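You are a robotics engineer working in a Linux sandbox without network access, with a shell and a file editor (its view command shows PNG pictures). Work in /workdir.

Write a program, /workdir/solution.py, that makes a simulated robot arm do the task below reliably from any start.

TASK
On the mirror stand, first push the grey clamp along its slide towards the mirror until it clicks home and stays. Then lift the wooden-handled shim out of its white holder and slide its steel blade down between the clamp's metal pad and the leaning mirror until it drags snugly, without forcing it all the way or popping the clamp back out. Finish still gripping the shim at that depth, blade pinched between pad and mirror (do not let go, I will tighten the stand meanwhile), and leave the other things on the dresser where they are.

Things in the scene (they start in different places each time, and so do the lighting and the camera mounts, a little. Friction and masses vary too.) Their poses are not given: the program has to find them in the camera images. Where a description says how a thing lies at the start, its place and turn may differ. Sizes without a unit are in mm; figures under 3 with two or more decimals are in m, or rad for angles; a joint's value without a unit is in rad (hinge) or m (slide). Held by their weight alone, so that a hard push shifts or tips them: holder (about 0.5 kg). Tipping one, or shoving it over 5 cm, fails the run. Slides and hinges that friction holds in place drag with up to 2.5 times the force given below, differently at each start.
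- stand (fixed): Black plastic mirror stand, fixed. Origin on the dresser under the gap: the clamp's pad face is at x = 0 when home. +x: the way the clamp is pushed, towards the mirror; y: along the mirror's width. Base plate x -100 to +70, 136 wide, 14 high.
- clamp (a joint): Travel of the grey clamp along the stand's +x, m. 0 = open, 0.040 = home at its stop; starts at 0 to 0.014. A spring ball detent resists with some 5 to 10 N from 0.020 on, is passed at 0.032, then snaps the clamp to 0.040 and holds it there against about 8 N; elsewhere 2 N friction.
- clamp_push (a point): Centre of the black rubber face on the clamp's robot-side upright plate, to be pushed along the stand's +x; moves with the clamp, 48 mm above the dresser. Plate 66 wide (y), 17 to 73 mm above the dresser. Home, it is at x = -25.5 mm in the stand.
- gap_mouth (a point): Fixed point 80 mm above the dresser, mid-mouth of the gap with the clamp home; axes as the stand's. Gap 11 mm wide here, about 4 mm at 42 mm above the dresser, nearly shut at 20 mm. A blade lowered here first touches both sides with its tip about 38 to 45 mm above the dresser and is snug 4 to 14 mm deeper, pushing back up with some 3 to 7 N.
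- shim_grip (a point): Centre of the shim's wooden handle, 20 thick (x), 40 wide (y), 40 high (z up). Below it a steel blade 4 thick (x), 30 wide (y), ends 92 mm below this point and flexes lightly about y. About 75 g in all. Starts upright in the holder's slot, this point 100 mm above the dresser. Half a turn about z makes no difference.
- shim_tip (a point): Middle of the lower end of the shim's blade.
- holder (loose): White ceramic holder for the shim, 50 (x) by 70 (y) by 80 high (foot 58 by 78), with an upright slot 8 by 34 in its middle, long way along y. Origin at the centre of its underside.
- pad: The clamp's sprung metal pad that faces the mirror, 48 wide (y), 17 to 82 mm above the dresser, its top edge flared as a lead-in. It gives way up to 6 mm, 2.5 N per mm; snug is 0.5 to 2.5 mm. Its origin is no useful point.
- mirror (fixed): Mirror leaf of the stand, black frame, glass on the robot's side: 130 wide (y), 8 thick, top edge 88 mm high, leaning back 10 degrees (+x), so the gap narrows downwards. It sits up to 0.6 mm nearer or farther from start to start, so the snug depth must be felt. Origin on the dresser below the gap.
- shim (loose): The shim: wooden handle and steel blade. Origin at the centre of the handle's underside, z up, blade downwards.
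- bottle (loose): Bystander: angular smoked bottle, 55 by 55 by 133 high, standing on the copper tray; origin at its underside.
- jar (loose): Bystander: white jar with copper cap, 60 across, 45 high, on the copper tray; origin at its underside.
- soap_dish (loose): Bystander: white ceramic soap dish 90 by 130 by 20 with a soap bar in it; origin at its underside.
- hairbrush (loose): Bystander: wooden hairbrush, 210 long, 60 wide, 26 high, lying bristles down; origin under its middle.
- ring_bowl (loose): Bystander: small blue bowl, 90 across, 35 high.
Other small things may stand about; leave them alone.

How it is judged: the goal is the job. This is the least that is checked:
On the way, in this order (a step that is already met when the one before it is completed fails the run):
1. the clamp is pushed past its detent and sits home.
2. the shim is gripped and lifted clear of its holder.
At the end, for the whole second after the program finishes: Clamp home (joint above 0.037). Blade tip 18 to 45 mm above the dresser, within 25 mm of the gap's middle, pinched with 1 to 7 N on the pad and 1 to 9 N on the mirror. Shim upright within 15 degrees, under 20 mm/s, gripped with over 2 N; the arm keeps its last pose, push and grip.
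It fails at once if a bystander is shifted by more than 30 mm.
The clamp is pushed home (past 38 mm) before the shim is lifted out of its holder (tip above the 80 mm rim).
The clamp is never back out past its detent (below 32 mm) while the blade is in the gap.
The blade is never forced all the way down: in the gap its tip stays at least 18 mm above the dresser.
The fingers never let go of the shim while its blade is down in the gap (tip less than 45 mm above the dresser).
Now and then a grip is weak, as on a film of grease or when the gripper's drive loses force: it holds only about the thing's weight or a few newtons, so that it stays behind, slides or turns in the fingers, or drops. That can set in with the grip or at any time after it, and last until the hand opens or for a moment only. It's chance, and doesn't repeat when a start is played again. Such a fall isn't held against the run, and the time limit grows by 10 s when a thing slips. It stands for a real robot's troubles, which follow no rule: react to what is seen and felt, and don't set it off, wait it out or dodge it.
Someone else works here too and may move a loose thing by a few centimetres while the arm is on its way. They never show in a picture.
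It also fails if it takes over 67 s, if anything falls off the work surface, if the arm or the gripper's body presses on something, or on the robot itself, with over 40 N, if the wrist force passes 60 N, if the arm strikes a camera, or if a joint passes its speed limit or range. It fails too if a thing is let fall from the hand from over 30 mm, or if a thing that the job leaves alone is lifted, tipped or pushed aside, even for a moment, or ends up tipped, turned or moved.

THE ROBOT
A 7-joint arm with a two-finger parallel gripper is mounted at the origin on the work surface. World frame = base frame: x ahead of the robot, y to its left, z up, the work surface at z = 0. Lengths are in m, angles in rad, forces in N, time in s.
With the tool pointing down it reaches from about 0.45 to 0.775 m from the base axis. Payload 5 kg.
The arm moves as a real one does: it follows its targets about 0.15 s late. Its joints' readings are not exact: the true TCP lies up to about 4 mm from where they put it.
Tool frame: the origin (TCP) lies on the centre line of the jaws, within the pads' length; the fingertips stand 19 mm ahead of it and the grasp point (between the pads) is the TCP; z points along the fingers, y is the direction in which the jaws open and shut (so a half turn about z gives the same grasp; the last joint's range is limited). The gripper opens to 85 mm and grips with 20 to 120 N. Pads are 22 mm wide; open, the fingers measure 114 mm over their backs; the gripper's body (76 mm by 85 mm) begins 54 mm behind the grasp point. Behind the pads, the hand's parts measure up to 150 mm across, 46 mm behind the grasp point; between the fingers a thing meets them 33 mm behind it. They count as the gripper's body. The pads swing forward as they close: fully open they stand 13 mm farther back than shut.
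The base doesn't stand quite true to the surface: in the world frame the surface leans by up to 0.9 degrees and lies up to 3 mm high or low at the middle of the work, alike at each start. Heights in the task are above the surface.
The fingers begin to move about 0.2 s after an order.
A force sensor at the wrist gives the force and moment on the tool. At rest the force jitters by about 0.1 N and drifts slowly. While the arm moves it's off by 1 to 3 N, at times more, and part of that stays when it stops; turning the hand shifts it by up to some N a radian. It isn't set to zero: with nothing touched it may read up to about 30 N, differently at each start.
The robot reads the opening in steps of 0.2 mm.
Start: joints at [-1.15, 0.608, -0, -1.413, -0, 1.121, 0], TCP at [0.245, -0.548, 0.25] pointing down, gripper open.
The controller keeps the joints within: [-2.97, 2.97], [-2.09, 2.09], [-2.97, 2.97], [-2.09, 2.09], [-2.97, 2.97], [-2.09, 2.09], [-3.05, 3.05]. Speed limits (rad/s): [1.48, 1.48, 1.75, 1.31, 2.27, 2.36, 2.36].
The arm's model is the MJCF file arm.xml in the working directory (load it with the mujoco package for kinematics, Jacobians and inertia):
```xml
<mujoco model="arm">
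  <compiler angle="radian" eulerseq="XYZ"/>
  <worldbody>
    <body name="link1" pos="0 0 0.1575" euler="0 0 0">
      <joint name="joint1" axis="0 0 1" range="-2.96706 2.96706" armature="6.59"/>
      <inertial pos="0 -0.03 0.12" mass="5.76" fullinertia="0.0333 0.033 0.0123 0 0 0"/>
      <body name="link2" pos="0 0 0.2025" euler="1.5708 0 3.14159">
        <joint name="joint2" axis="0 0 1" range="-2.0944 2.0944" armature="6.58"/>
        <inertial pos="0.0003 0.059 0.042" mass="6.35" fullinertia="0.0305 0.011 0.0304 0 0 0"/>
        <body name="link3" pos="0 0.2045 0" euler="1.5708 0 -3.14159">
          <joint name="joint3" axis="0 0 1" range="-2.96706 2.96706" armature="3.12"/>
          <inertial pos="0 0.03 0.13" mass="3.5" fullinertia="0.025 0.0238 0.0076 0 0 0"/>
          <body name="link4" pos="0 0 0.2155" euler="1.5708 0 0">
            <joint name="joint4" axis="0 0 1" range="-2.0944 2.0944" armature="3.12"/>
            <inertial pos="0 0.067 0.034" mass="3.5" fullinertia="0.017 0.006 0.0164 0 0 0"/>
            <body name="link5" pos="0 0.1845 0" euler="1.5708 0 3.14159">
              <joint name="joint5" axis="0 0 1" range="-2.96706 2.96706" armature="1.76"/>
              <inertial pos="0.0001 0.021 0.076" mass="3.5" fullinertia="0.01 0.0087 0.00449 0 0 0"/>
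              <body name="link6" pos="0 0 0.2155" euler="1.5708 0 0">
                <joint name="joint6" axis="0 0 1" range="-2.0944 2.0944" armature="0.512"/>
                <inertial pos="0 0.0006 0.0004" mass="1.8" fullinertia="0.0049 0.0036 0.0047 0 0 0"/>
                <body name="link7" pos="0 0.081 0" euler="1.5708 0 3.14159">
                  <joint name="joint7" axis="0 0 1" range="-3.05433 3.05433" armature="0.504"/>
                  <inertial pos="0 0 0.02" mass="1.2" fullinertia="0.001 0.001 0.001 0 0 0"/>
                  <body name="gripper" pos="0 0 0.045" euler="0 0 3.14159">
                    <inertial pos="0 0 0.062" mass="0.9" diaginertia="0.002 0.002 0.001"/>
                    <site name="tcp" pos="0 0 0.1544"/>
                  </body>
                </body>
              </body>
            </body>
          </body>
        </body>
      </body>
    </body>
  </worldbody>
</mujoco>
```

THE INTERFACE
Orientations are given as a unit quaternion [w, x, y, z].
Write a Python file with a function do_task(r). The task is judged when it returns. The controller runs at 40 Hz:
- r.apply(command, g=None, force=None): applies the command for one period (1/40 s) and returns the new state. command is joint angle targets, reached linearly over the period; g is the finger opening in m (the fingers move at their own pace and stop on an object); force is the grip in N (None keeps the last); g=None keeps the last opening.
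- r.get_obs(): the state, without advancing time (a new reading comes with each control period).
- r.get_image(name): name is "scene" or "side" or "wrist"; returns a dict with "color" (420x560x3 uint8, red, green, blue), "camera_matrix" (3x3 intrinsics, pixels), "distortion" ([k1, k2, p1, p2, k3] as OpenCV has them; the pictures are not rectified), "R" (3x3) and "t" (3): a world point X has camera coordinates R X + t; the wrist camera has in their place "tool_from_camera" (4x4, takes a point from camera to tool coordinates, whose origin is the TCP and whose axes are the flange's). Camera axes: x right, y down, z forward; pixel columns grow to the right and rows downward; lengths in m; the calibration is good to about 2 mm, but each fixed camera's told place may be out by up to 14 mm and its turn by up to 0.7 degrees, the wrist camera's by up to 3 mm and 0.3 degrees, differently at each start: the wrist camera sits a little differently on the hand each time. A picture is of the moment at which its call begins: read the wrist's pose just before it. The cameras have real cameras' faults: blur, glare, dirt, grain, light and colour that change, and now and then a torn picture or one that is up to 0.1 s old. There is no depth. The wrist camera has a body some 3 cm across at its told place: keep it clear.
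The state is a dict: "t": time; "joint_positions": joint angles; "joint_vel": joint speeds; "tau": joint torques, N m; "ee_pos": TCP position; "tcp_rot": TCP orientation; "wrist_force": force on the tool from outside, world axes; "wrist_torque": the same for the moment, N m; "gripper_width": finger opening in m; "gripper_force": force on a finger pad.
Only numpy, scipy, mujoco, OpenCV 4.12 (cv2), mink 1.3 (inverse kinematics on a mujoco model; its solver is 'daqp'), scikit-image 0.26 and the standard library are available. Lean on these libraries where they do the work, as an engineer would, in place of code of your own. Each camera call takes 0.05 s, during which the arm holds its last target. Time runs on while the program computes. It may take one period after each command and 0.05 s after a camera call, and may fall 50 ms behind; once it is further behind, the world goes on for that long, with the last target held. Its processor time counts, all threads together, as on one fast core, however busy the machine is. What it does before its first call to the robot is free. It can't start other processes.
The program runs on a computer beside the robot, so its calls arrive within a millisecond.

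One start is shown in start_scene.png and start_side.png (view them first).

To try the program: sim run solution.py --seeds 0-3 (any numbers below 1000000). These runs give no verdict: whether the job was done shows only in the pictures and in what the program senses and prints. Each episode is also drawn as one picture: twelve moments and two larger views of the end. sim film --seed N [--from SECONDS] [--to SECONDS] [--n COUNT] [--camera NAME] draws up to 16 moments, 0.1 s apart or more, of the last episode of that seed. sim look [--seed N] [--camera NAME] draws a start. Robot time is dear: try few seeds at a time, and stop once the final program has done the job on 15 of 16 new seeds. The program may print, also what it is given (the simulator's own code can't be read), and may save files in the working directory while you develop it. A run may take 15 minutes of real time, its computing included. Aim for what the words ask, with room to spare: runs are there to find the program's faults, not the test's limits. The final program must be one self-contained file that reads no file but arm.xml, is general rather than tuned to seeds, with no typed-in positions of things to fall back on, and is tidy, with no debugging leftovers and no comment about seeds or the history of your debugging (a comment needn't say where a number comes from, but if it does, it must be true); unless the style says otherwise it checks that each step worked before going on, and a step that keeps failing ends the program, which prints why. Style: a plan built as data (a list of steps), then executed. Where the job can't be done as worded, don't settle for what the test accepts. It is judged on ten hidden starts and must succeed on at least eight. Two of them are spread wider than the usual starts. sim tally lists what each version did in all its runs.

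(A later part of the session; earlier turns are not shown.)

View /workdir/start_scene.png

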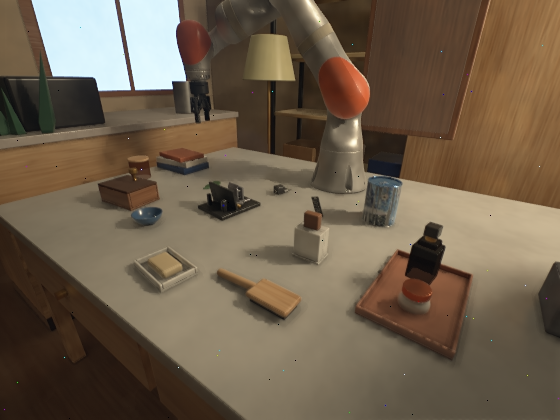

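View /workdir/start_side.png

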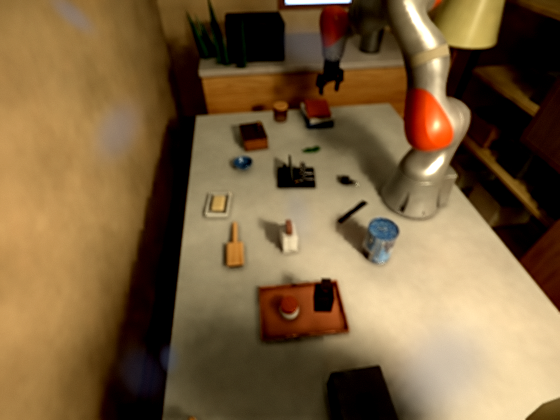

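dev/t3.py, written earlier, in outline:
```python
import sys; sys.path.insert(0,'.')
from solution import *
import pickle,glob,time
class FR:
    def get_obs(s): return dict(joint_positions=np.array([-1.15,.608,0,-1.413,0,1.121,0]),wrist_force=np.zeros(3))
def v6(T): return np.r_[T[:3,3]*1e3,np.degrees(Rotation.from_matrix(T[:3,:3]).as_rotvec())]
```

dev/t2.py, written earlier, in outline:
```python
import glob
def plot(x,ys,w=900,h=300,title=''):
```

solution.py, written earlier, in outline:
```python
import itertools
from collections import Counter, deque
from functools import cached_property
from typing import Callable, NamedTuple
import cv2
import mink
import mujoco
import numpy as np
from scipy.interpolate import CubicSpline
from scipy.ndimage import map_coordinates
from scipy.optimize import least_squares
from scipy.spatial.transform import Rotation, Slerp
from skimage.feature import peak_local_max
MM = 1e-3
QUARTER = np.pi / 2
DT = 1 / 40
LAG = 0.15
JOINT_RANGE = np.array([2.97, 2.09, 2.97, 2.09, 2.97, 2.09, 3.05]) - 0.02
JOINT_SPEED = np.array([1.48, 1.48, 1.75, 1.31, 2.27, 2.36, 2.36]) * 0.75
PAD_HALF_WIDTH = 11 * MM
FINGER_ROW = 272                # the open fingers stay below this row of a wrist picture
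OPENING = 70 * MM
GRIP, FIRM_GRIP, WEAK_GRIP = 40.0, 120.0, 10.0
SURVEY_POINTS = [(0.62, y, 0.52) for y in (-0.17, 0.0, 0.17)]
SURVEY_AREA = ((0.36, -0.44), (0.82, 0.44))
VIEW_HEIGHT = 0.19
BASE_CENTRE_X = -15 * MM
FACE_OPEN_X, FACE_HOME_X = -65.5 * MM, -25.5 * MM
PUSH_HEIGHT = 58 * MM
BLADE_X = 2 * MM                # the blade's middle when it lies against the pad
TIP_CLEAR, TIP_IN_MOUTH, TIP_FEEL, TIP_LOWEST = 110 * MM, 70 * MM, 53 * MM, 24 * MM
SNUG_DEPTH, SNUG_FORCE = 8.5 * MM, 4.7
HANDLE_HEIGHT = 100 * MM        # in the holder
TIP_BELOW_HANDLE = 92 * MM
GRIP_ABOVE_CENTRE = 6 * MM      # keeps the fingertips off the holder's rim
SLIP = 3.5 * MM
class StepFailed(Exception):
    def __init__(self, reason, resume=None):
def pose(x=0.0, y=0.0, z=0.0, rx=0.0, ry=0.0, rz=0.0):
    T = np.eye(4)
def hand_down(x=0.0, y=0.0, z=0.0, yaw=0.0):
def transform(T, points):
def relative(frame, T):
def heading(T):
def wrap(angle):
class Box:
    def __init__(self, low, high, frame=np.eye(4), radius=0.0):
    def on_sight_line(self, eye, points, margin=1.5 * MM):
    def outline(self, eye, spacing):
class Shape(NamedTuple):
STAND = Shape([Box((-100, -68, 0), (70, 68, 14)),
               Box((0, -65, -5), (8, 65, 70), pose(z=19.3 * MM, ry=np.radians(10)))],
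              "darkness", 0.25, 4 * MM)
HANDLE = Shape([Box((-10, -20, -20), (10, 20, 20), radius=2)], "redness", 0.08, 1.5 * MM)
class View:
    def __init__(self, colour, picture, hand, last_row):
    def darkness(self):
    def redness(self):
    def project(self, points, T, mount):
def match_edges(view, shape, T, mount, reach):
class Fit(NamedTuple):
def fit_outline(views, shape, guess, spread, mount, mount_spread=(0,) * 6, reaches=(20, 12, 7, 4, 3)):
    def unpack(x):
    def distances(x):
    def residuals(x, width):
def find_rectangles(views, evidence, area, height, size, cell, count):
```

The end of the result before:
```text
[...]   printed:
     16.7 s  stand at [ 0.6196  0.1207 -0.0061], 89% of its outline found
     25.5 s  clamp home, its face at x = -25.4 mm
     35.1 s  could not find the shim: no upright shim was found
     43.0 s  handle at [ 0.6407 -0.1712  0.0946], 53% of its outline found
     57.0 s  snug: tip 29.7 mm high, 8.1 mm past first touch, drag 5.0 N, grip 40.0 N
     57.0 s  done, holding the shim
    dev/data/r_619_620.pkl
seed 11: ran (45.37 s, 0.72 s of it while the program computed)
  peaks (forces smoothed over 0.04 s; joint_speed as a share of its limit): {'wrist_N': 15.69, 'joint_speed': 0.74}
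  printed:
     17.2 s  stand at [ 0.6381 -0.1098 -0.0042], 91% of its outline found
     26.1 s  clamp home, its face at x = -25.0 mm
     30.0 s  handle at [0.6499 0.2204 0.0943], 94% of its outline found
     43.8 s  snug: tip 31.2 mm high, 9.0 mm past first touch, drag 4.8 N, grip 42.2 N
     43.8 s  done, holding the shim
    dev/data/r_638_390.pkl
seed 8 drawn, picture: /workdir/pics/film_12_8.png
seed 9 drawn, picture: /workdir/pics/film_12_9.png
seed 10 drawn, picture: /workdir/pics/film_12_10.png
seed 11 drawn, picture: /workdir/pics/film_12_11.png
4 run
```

```bash
cd /workdir; cat > dev/an.py <<'EOF'
from t3 import *
def load(n):
    D=pickle.load(open('dev/data/%s.pkl'%n,'rb')); S=D['S']; V=[]
    for i in range(0,len(S)-2,3):
        s=dict(S[i]); s['color']=np.median([S[i+k]['color'] for k in range(3)],0).astype(np.uint8); V.append(s)
    D['V']=V; return D
def col(D,k): return np.array([l[k] for l in D['L']])
if __name__=='__main__':
    D=load(sys.argv[1]); t=col(D,'t'); tag=col(D,'tag'); F=col(D,'wrist_force'); F-=F[0]; P=col(D,'ee_pos')
    b=np.r_[0,np.nonzero(tag[1:]!=tag[:-1])[0]+1,len(t)]
    for i,j in zip(b[:-1],b[1:]):
        k=i+np.linalg.norm(F[i:j],axis=1).argmax(); print('%-28s %5.1f %4.1fs peak'%(tag[i],t[i],t[j-1]-t[i]),round(t[k],2),F[k],P[k]*1e3)
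    print([(i,round(v['obs']['t'],1)) for i,v in enumerate(D['V'])])
    ims=[v['color'][...,::-1] for v in D['V']]; ims=[cv2.resize(i,None,fx=.66,fy=.66) for i in ims]; ims+=[0*ims[0]]*(-len(ims)%5)
    cv2.imwrite('dev/v.png',np.vstack([np.hstack(ims[i:i+5]) for i in range(0,len(ims),5)]))
EOF
python dev/an.py r_619_620
```

View /workdir/dev/v.png

```text
survey the dresser             0.0  7.8s peak 7.22 [ 1.83 -7.06 -0.39] [620.54  40.19 520.09]
measure the stand              8.6  8.1s peak 10.46 [ 2.27 -3.26 -1.2 ] [606.23 124.31 336.29]
push the clamp home           16.9  8.6s peak 22.61 [-16.04   2.66   5.  ] [571.35 132.39  51.75]
find the shim                 25.5 17.5s peak 26.06 [-1.21  4.47  4.33] [593.9   45.64 169.93]
grip the shim                 43.2  3.5s peak 46.46 [-38.25  -5.46  67.01] [ 639.85 -171.7   101.45]
lift the shim                 46.9  1.8s peak 46.91 [-13.52  -2.99  31.37] [ 640.52 -171.74  101.59]
carry the shim to the gap     48.7  2.2s peak 49.31 [ 1.38 -3.91 -1.7 ] [635.76 -83.08 202.97]
seat the shim                 51.1  5.9s peak 56.96 [ 0.15 -0.15  4.75] [622.01 120.87 121.64]
[(0, 5.7), (1, 6.8), (2, 7.8), (3, 12.2), (4, 14.5), (5, 16.7), (6, 26.9), (7, 27.8), (8, 30.1), (9, 32.4), (10, 33.9), (11, 35.1), (12, 36.0), (13, 38.3), (14, 39.6), (15, 40.5), (16, 42.1), (17, 43.0), (18, 44.1), (19, 45.8), (20, 46.7), (21, 47.9), (22, 50.9), (23, 57.0)]
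```

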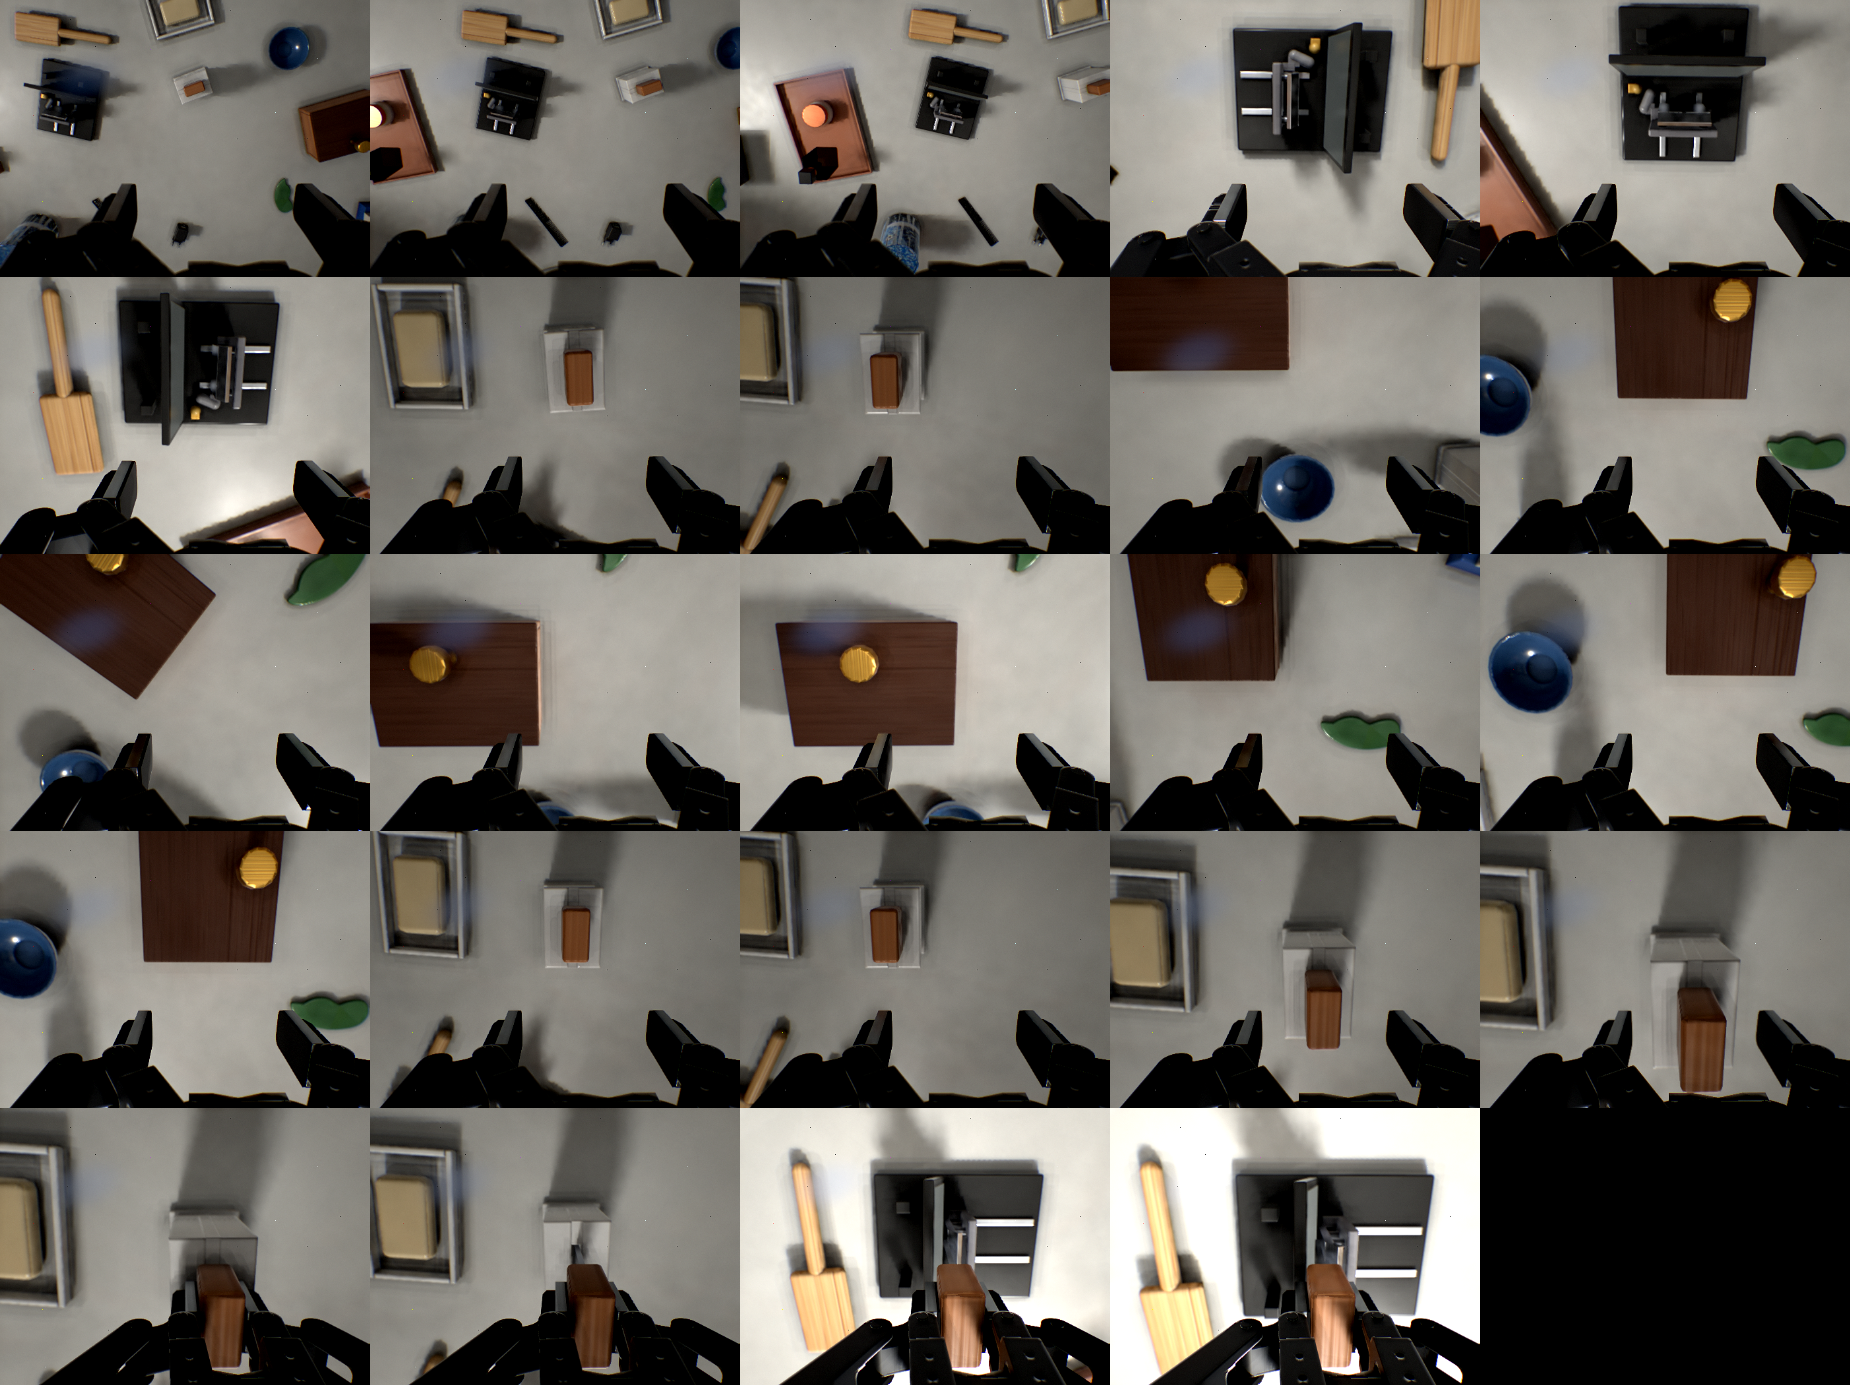

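```bash
cd /workdir; cat > dev/t5.py <<'EOF'
from an import *
from t2 import plot
from solution import *
rows=[];pl=[]
for n,ks in (('r_619_620',(16,17,18,19,20)),('r_567_234',(6,7,8,9,10)),('r_638_390',(6,7,8,9,10))):
    D=load(n); V=D['V']; print(n,v6(D['mount']),v6(D['stand']),v6(D['shim'])); row=[]
    for k in ks:
        v=mk(V[k],420); f=fit_outline([v],HANDLE,D['shim'],(.01,.01,.0001,0,0,.1),D['mount']); print(k,v6(relative(D['shim'],f.pose)),f.quality,v6(relative(D['shim'],v.hand))[:3])
        c=v.project(np.zeros(3),D['shim'],D['mount']).astype(int)*2; c[1]=min(c[1],840-180)
        row+=[i[c[1]-180:c[1]+180,c[0]-95:c[0]+95] for i in drawfit(v,HANDLE,Fit(D['shim'],D['mount'],0))]
    rows.append(np.hstack(row))
    t=col(D,'t'); a=(t>V[ks[3]]['obs']['t'])&(t<V[ks[4]]['obs']['t']+.7); F=col(D,'wrist_force')[a]@D['shim'][:3,:3]
    pl.append(plot(t[a],list((F-F[0]).T)+[col(D,'gripper_width')[a]*1e3,col(D,'gripper_force')[a]],633,400))
cv2.imwrite('dev/v.png',np.vstack(rows+[np.pad(np.hstack(pl),((0,0),(0,1),(0,0)))]))
EOF
python dev/t5.py
```

View /workdir/dev/v.png

```text
r_619_620 [ 2.58 -1.66 -0.45  0.06  0.18  0.02] [619.59 120.66  -6.07  -0.3    0.11 -13.36] [ 640.73 -171.21   94.62   -0.26    0.2    19.67]
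16 [-0.36  0.04 -0.    0.   -0.    0.34] 0.8571428571428571 [-1.2  40.   95.54]
17 [ 1.11  0.22  0.    0.   -0.    0.63] 0.7123287671232876 [-46.03  39.79  95.37]
18 [-1.02  1.47 -0.    0.   -0.    1.33] 0.5897435897435898 [-0.06  0.06 42.05]
19 [-1.24  2.38  0.    0.   -0.    0.91] 0.5625 [0.   0.   6.01]
20 [-1.73  1.96  0.    0.   -0.    1.34] 0.425 [-0.41 -0.46  6.97]
r_567_234 [ 0.1  -0.06  0.1  -0.05 -0.01 -0.  ] [ 567.79 -265.25   -0.16   -0.48    0.12    2.79] [501.89  99.13  97.84  -0.49   0.09  -4.83]
6 [-0.52 -0.14 -0.    0.   -0.    0.8 ] 0.5138888888888888 [-0.88 36.33 92.47]
7 [ 0.25  0.17 -0.    0.   -0.   -0.06] 0.6666666666666666 [-46.37  39.11  92.45]
8 [-0.79  0.38 -0.    0.   -0.    0.72] 0.8205128205128205 [-0.06  0.04 42.05]
9 [-0.94  0.68  0.    0.   -0.    0.25] 0.7875 [-0.    0.01  6.01]
10 [-0.79  0.56  0.    0.   -0.   -0.07] 0.475 [-0.    0.    6.06]
r_638_390 [-0.02 -2.31 -0.58  0.09 -0.05 -0.02] [ 638.05 -109.8    -4.2    -0.56   -0.02   -5.89] [649.86 220.42  94.27  -0.55  -0.11 -25.68]
6 [-0.42 -0.22 -0.   -0.   -0.    0.41] 1.0 [-3.31 34.9  96.06]
7 [ 0.28  0.18 -0.    0.   -0.   -0.38] 1.0 [-45.37  39.07  96.28]
8 [-0.54  0.58 -0.    0.   -0.    1.07] 0.9871794871794872 [-0.05  0.03 42.05]
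9 [-0.57  0.83 -0.   -0.   -0.    0.68] 0.825 [-0.   -0.    6.01]
10 [-1.11  0.86 -0.   -0.   -0.    4.42] 0.6 [0.01 0.03 6.06]
```

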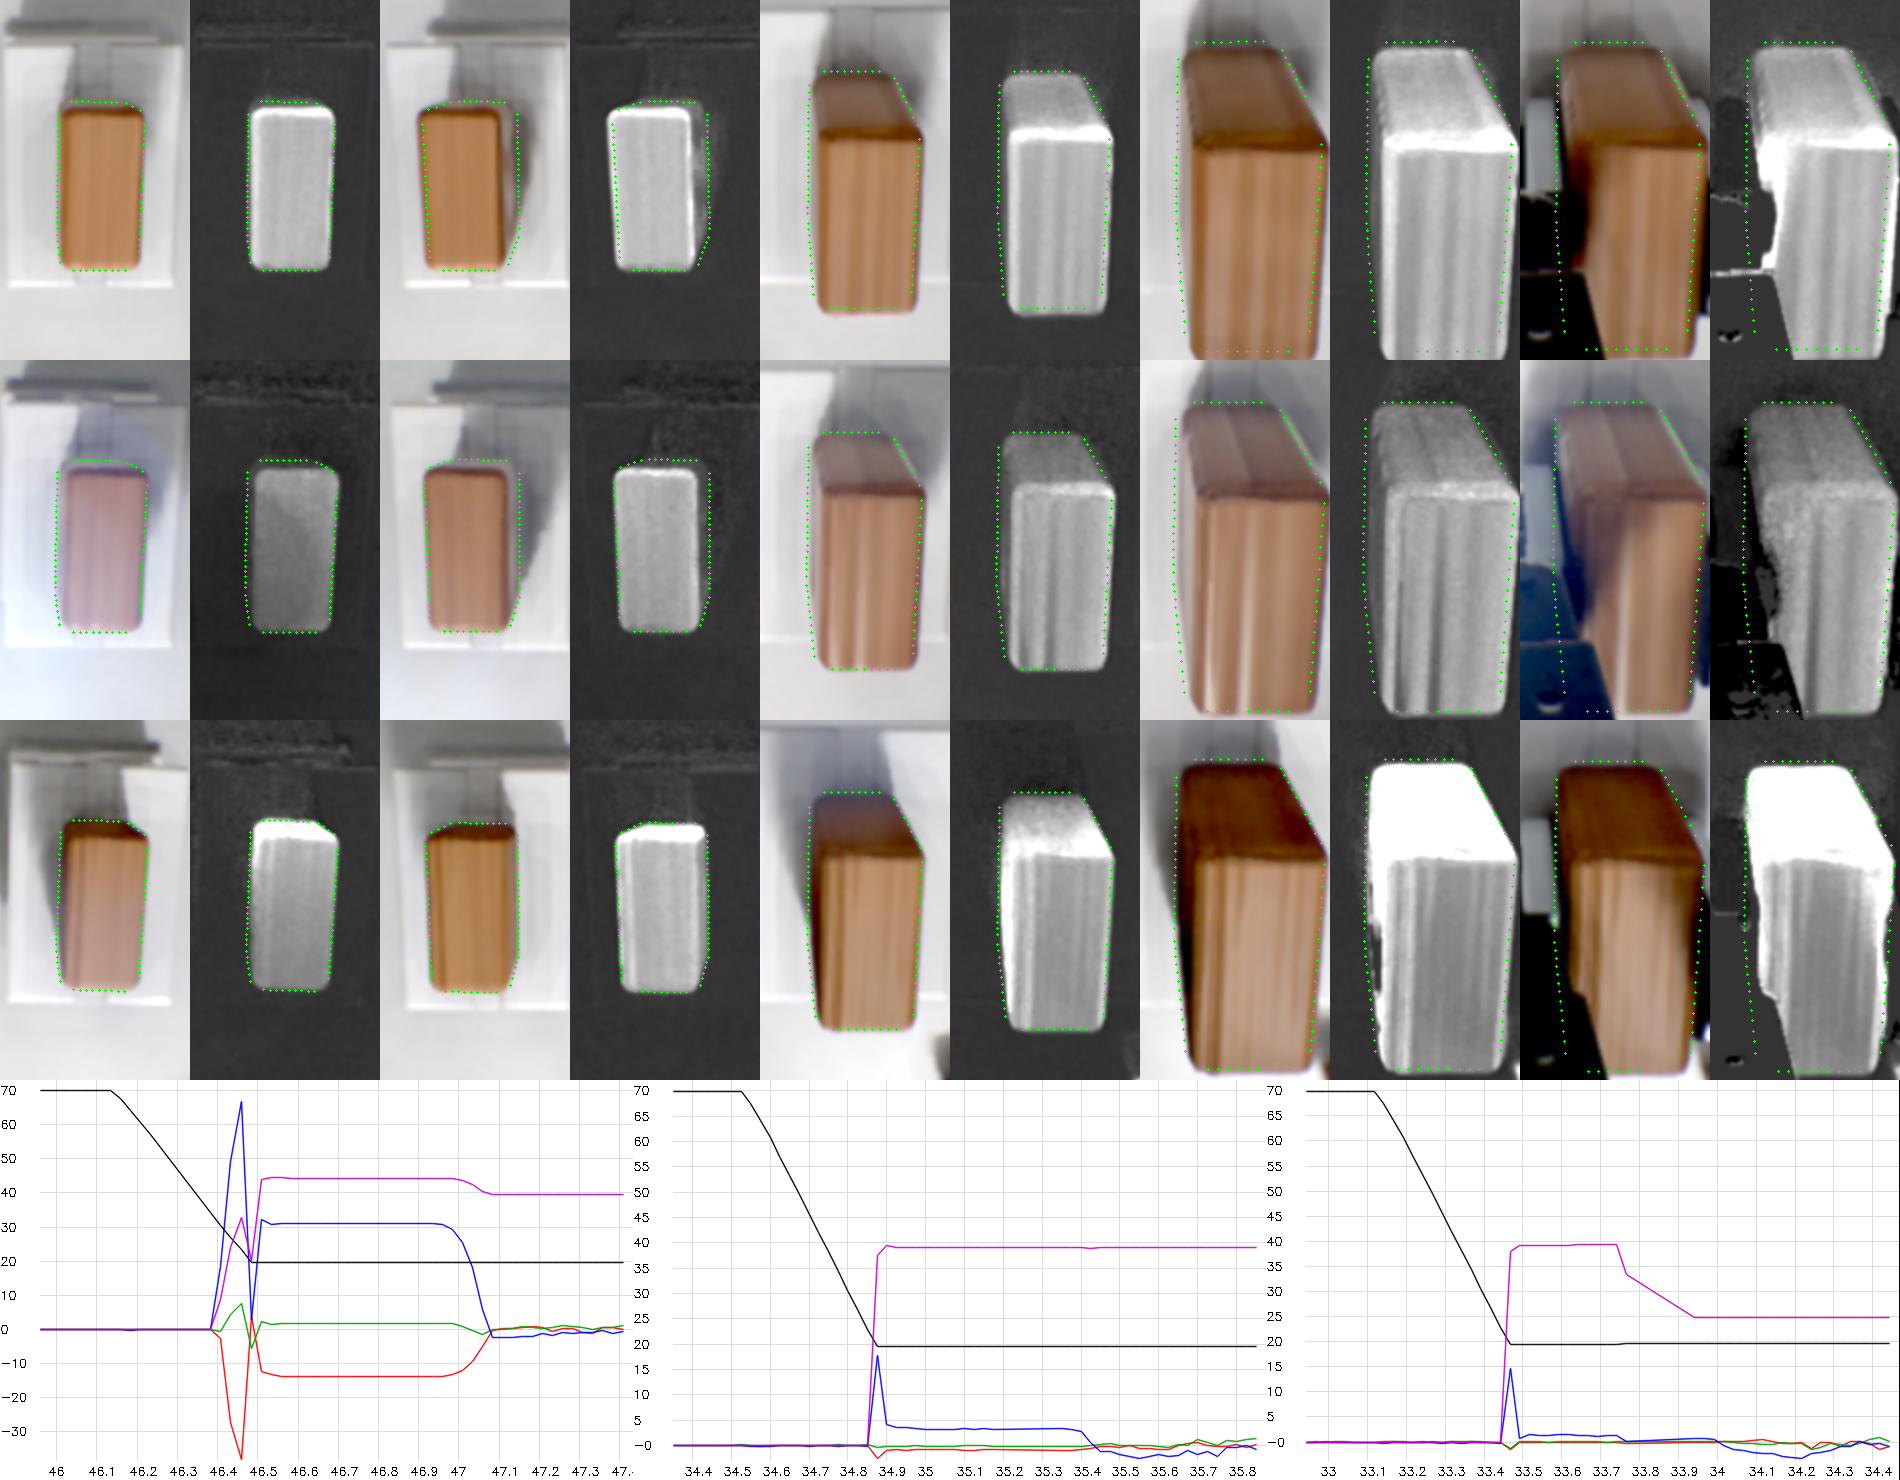

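```bash
cd /workdir; cat > dev/t6.py <<'EOF'
from an import *
import solution
_r=solution.ranked
def rk(x):
    x=list(x); print('     ',[(round(float(a.quality),2),round(float(b),2)) for a,b in x]); return _r(x)
solution.ranked=rk
for n,ks in (('r_619_620',(16,17,18,19,20)),('r_567_234',(6,7,8,9,10)),('r_638_390',(6,7,8,9,10))):
    D=load(n); V=D['V']; print(n)
    for c in ((0,2),(0,3),(0,2,3)):
        f=fit_outline([mk(V[ks[k]],420) for k in c],HANDLE,D['shim'],(.01,.01,.004,0,0,.1),D['mount']); print(c,v6(relative(D['shim'],f.pose)),f.quality)
    for k in range(6,ks[2]):
        v=mk(V[k]); c=(v.hand@pose(x=.04))[:2,3]; find_handles([v],(c-.08,c+.08),.097,2,D['mount'])
    g=col(D,'gripper_force'); print(g[g>0][::6].round(0))
EOF
python dev/t6.py
```

```text
r_619_620
(0, 2) [-0.85  1.42 -0.01  0.   -0.    1.05] 0.6577181208053692
(0, 3) [-0.76  1.19  1.42  0.   -0.    0.69] 0.6754966887417219
(0, 2, 3) [-0.78  1.05  0.98  0.   -0.    1.06] 0.6506550218340611
      [(0.86, 0.87), (0.0, 0.23)]
      [(0.74, 0.88), (0.0, 0.23)]
      [(0.41, 0.6), (0.0, 0.23)]
      [(0.44, 0.54), (0.42, 0.54)]
      [(0.49, 0.52), (0.5, 0.52)]
      [(0.52, 0.52), (0.4, 0.38)]
      [(0.49, 0.53), (0.31, 0.43)]
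      [(0.43, 0.53), (0.53, 0.42)]
      [(0.51, 0.54), (0.38, 0.48)]
      [(0.41, 0.54), (0.44, 0.54)]
      [(0.86, 0.87), (0.0, 0.23)]
      [(0.71, 0.88), (0.0, 0.23)]
[ 0. 44. 44. 44. 39. 39. 39. 39. 39. 39. 39. 39. 39. 39. 39. 39. 39. 39. 39. 39. 39. 39. 39. 39. 39. 39. 39. 39. 39. 39. 39. 39. 39. 39. 39. 39. 39.
 39. 39. 39. 39. 39. 39. 39. 39. 39. 39. 39. 39. 39. 39. 39. 39. 39. 39. 39. 39. 39. 39. 40. 40. 40. 40. 40. 40. 40. 40. 40.]
r_567_234
(0, 2) [-1.19  2.17 -2.87  0.   -0.    1.06] 0.6066666666666667
(0, 3) [-0.87  0.87 -0.21  0.   -0.    0.78] 0.631578947368421
(0, 2, 3) [-0.8   0.46  0.13  0.   -0.    0.75] 0.717391304347826
      [(0.54, 0.46), (0.0, 0.29)]
      [(0.64, 0.85), (0.0, 0.29)]
[ 2.  2.  2.  2.  4.  7.  8.  4.  1.  1.  2.  1.  0.  1.  5.  4. 39. 39. 39. 39. 39. 39. 39. 39. 39. 39. 39. 39. 39. 39. 39. 39. 39. 39. 39. 39. 39.
 39. 39. 39. 39. 39. 39. 39. 39. 39. 39. 39. 39. 39. 39. 39. 39. 39. 39. 39. 39. 39. 39. 39. 39. 39. 39. 39. 39. 39. 39. 39. 39. 39. 39. 39. 39. 39.
 39. 39. 39. 39. 39. 39. 40.]
r_638_390
(0, 2) [-0.55  0.61 -0.5   0.   -0.    0.87] 0.96
(0, 3) [-0.53  0.71 -0.   -0.    0.    0.75] 0.7960526315789473
(0, 2, 3) [-0.57  0.77 -0.23 -0.   -0.    0.83] 0.8608695652173913
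      [(0.96, 0.83), (0.68, 0.72)]
      [(0.99, 0.9), (0.24, 0.52)]
[38. 39. 33. 25. 25. 25. 25. 25. 25. 25. 25. 25. 25. 25. 25. 25. 25. 25. 25. 25. 25. 25. 25. 25. 25. 25. 25. 25. 25. 25. 42. 42. 42. 42. 42. 42. 42.
 42. 42. 42. 42. 42. 42. 42. 42. 42. 42. 42. 42. 42. 42. 42. 42. 42. 42. 42. 42. 42. 42. 42. 42. 42. 42. 42. 42. 42. 42.]
```

```bash
cd /workdir; sim film --seed 10 --from 46.2 --to 46.7 --n 6 --camera wrist; sim film --seed 10 --from 46.2 --to 46.7 --n 4 --camera scene
```

```text
picture: /workdir/pics/part_0_10.png
picture: /workdir/pics/part_1_10.png
```

View /workdir/pics/part_0_10.png

```bash
cd /workdir; cat > dev/t7.py <<'EOF'
from an import *
row=[]
for n,ks in (('r_619_620',(19,20,21)),('r_567_234',(9,10,11)),('r_638_390',(9,10,11))):
    D=load(n); V=D['V']; r=[]
    for k in ks:
        v=mk(V[k],420); im=cv2.resize((255*np.clip(v.colour*.7,0,1)**.5)[...,::-1].astype(np.uint8),None,fx=2,fy=2)
        w=V[k]['obs']['gripper_width']/2; zt=.019-.013*(w/.0425)**2.3
        for s in(-1,1):
            for u in v.project(np.array([[.011,s*w,zt],[.011,s*w,zt-.0375],[.011,s*(w+.007),zt]]),v.hand,D['mount']): cv2.circle(im,tuple((u*2+.5).astype(int)),2,(0,255,0),-1)
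        r.append(im[330:700,350:980])
    row.append(np.hstack(r))
    t=col(D,'t'); a=(t>V[ks[0]]['obs']['t']+.5)&(t<V[ks[1]]['obs']['t']+.2)
    if n=='r_619_620': print(np.c_[t,col(D,'gripper_width')*1e3,col(D,'gripper_force'),(col(D,'wrist_force')-col(D,'wrist_force')[a][0])@D['shim'][:3,:3],(col(D,'wrist_torque')-col(D,'wrist_torque')[a][0])@D['shim'][:3,:3]][a])
cv2.imwrite('dev/v.png',np.vstack(row))
EOF
python dev/t7.py
```

View /workdir/dev/v.png

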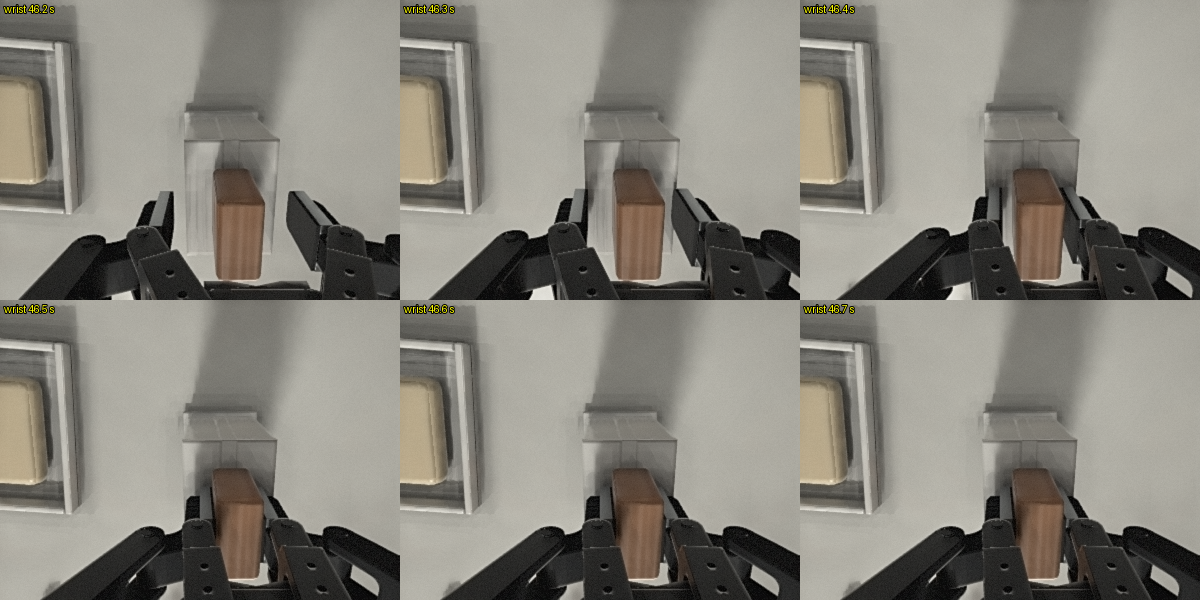

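```text
[[ 46.31  45.63   0.     0.     0.     0.     0.     0.     0.  ]
 [ 46.33  42.01   0.     0.04  -0.01   0.04   0.01   0.01   0.01]
 [ 46.36  38.19   0.    -0.03   0.01  -0.01   0.01  -0.01  -0.  ]
 [ 46.38  34.37   0.04   0.07   0.     0.08   0.     0.01   0.01]
 [ 46.41  30.55   8.75  -2.67  -0.7   18.42   0.14   1.04   0.01]
 [ 46.43  26.93  24.11 -27.17   4.5   49.33   0.97   6.81  -0.04]
 [ 46.46  23.32  32.93 -38.04   7.74  66.86   1.74   9.31  -0.08]
 [ 46.48  19.7   20.12   3.88  -5.69   3.06  -0.42  -0.12  -0.  ]
 [ 46.51  19.5   44.05 -12.18   2.4   32.43   0.48   2.97   0.  ]
 [ 46.53  19.5   44.48 -13.09   1.34  31.     0.29   3.15  -0.  ]
 [ 46.56  19.5   44.39 -13.82   1.82  31.03   0.29   3.25  -0.01]
 [ 46.58  19.5   44.34 -13.77   1.75  31.27   0.29   3.23   0.  ]
 [ 46.61  19.5   44.32 -13.62   1.84  31.22   0.29   3.22  -0.01]
 [ 46.63  19.5   44.32 -13.79   1.84  31.16   0.29   3.21   0.  ]
 [ 46.66  19.5   44.33 -13.78   1.79  31.21   0.28   3.23  -0.  ]
 [ 46.68  19.5   44.33 -13.76   1.88  31.25   0.29   3.22   0.01]
 [ 46.71  19.5   44.33 -13.73   1.81  31.3    0.3    3.22  -0.  ]
 [ 46.73  19.5   44.33 -13.68   1.8   31.26   0.29   3.23   0.01]
 [ 46.91  19.5   44.35 -13.78   1.88  31.3    0.3    3.22  -0.01]]
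```

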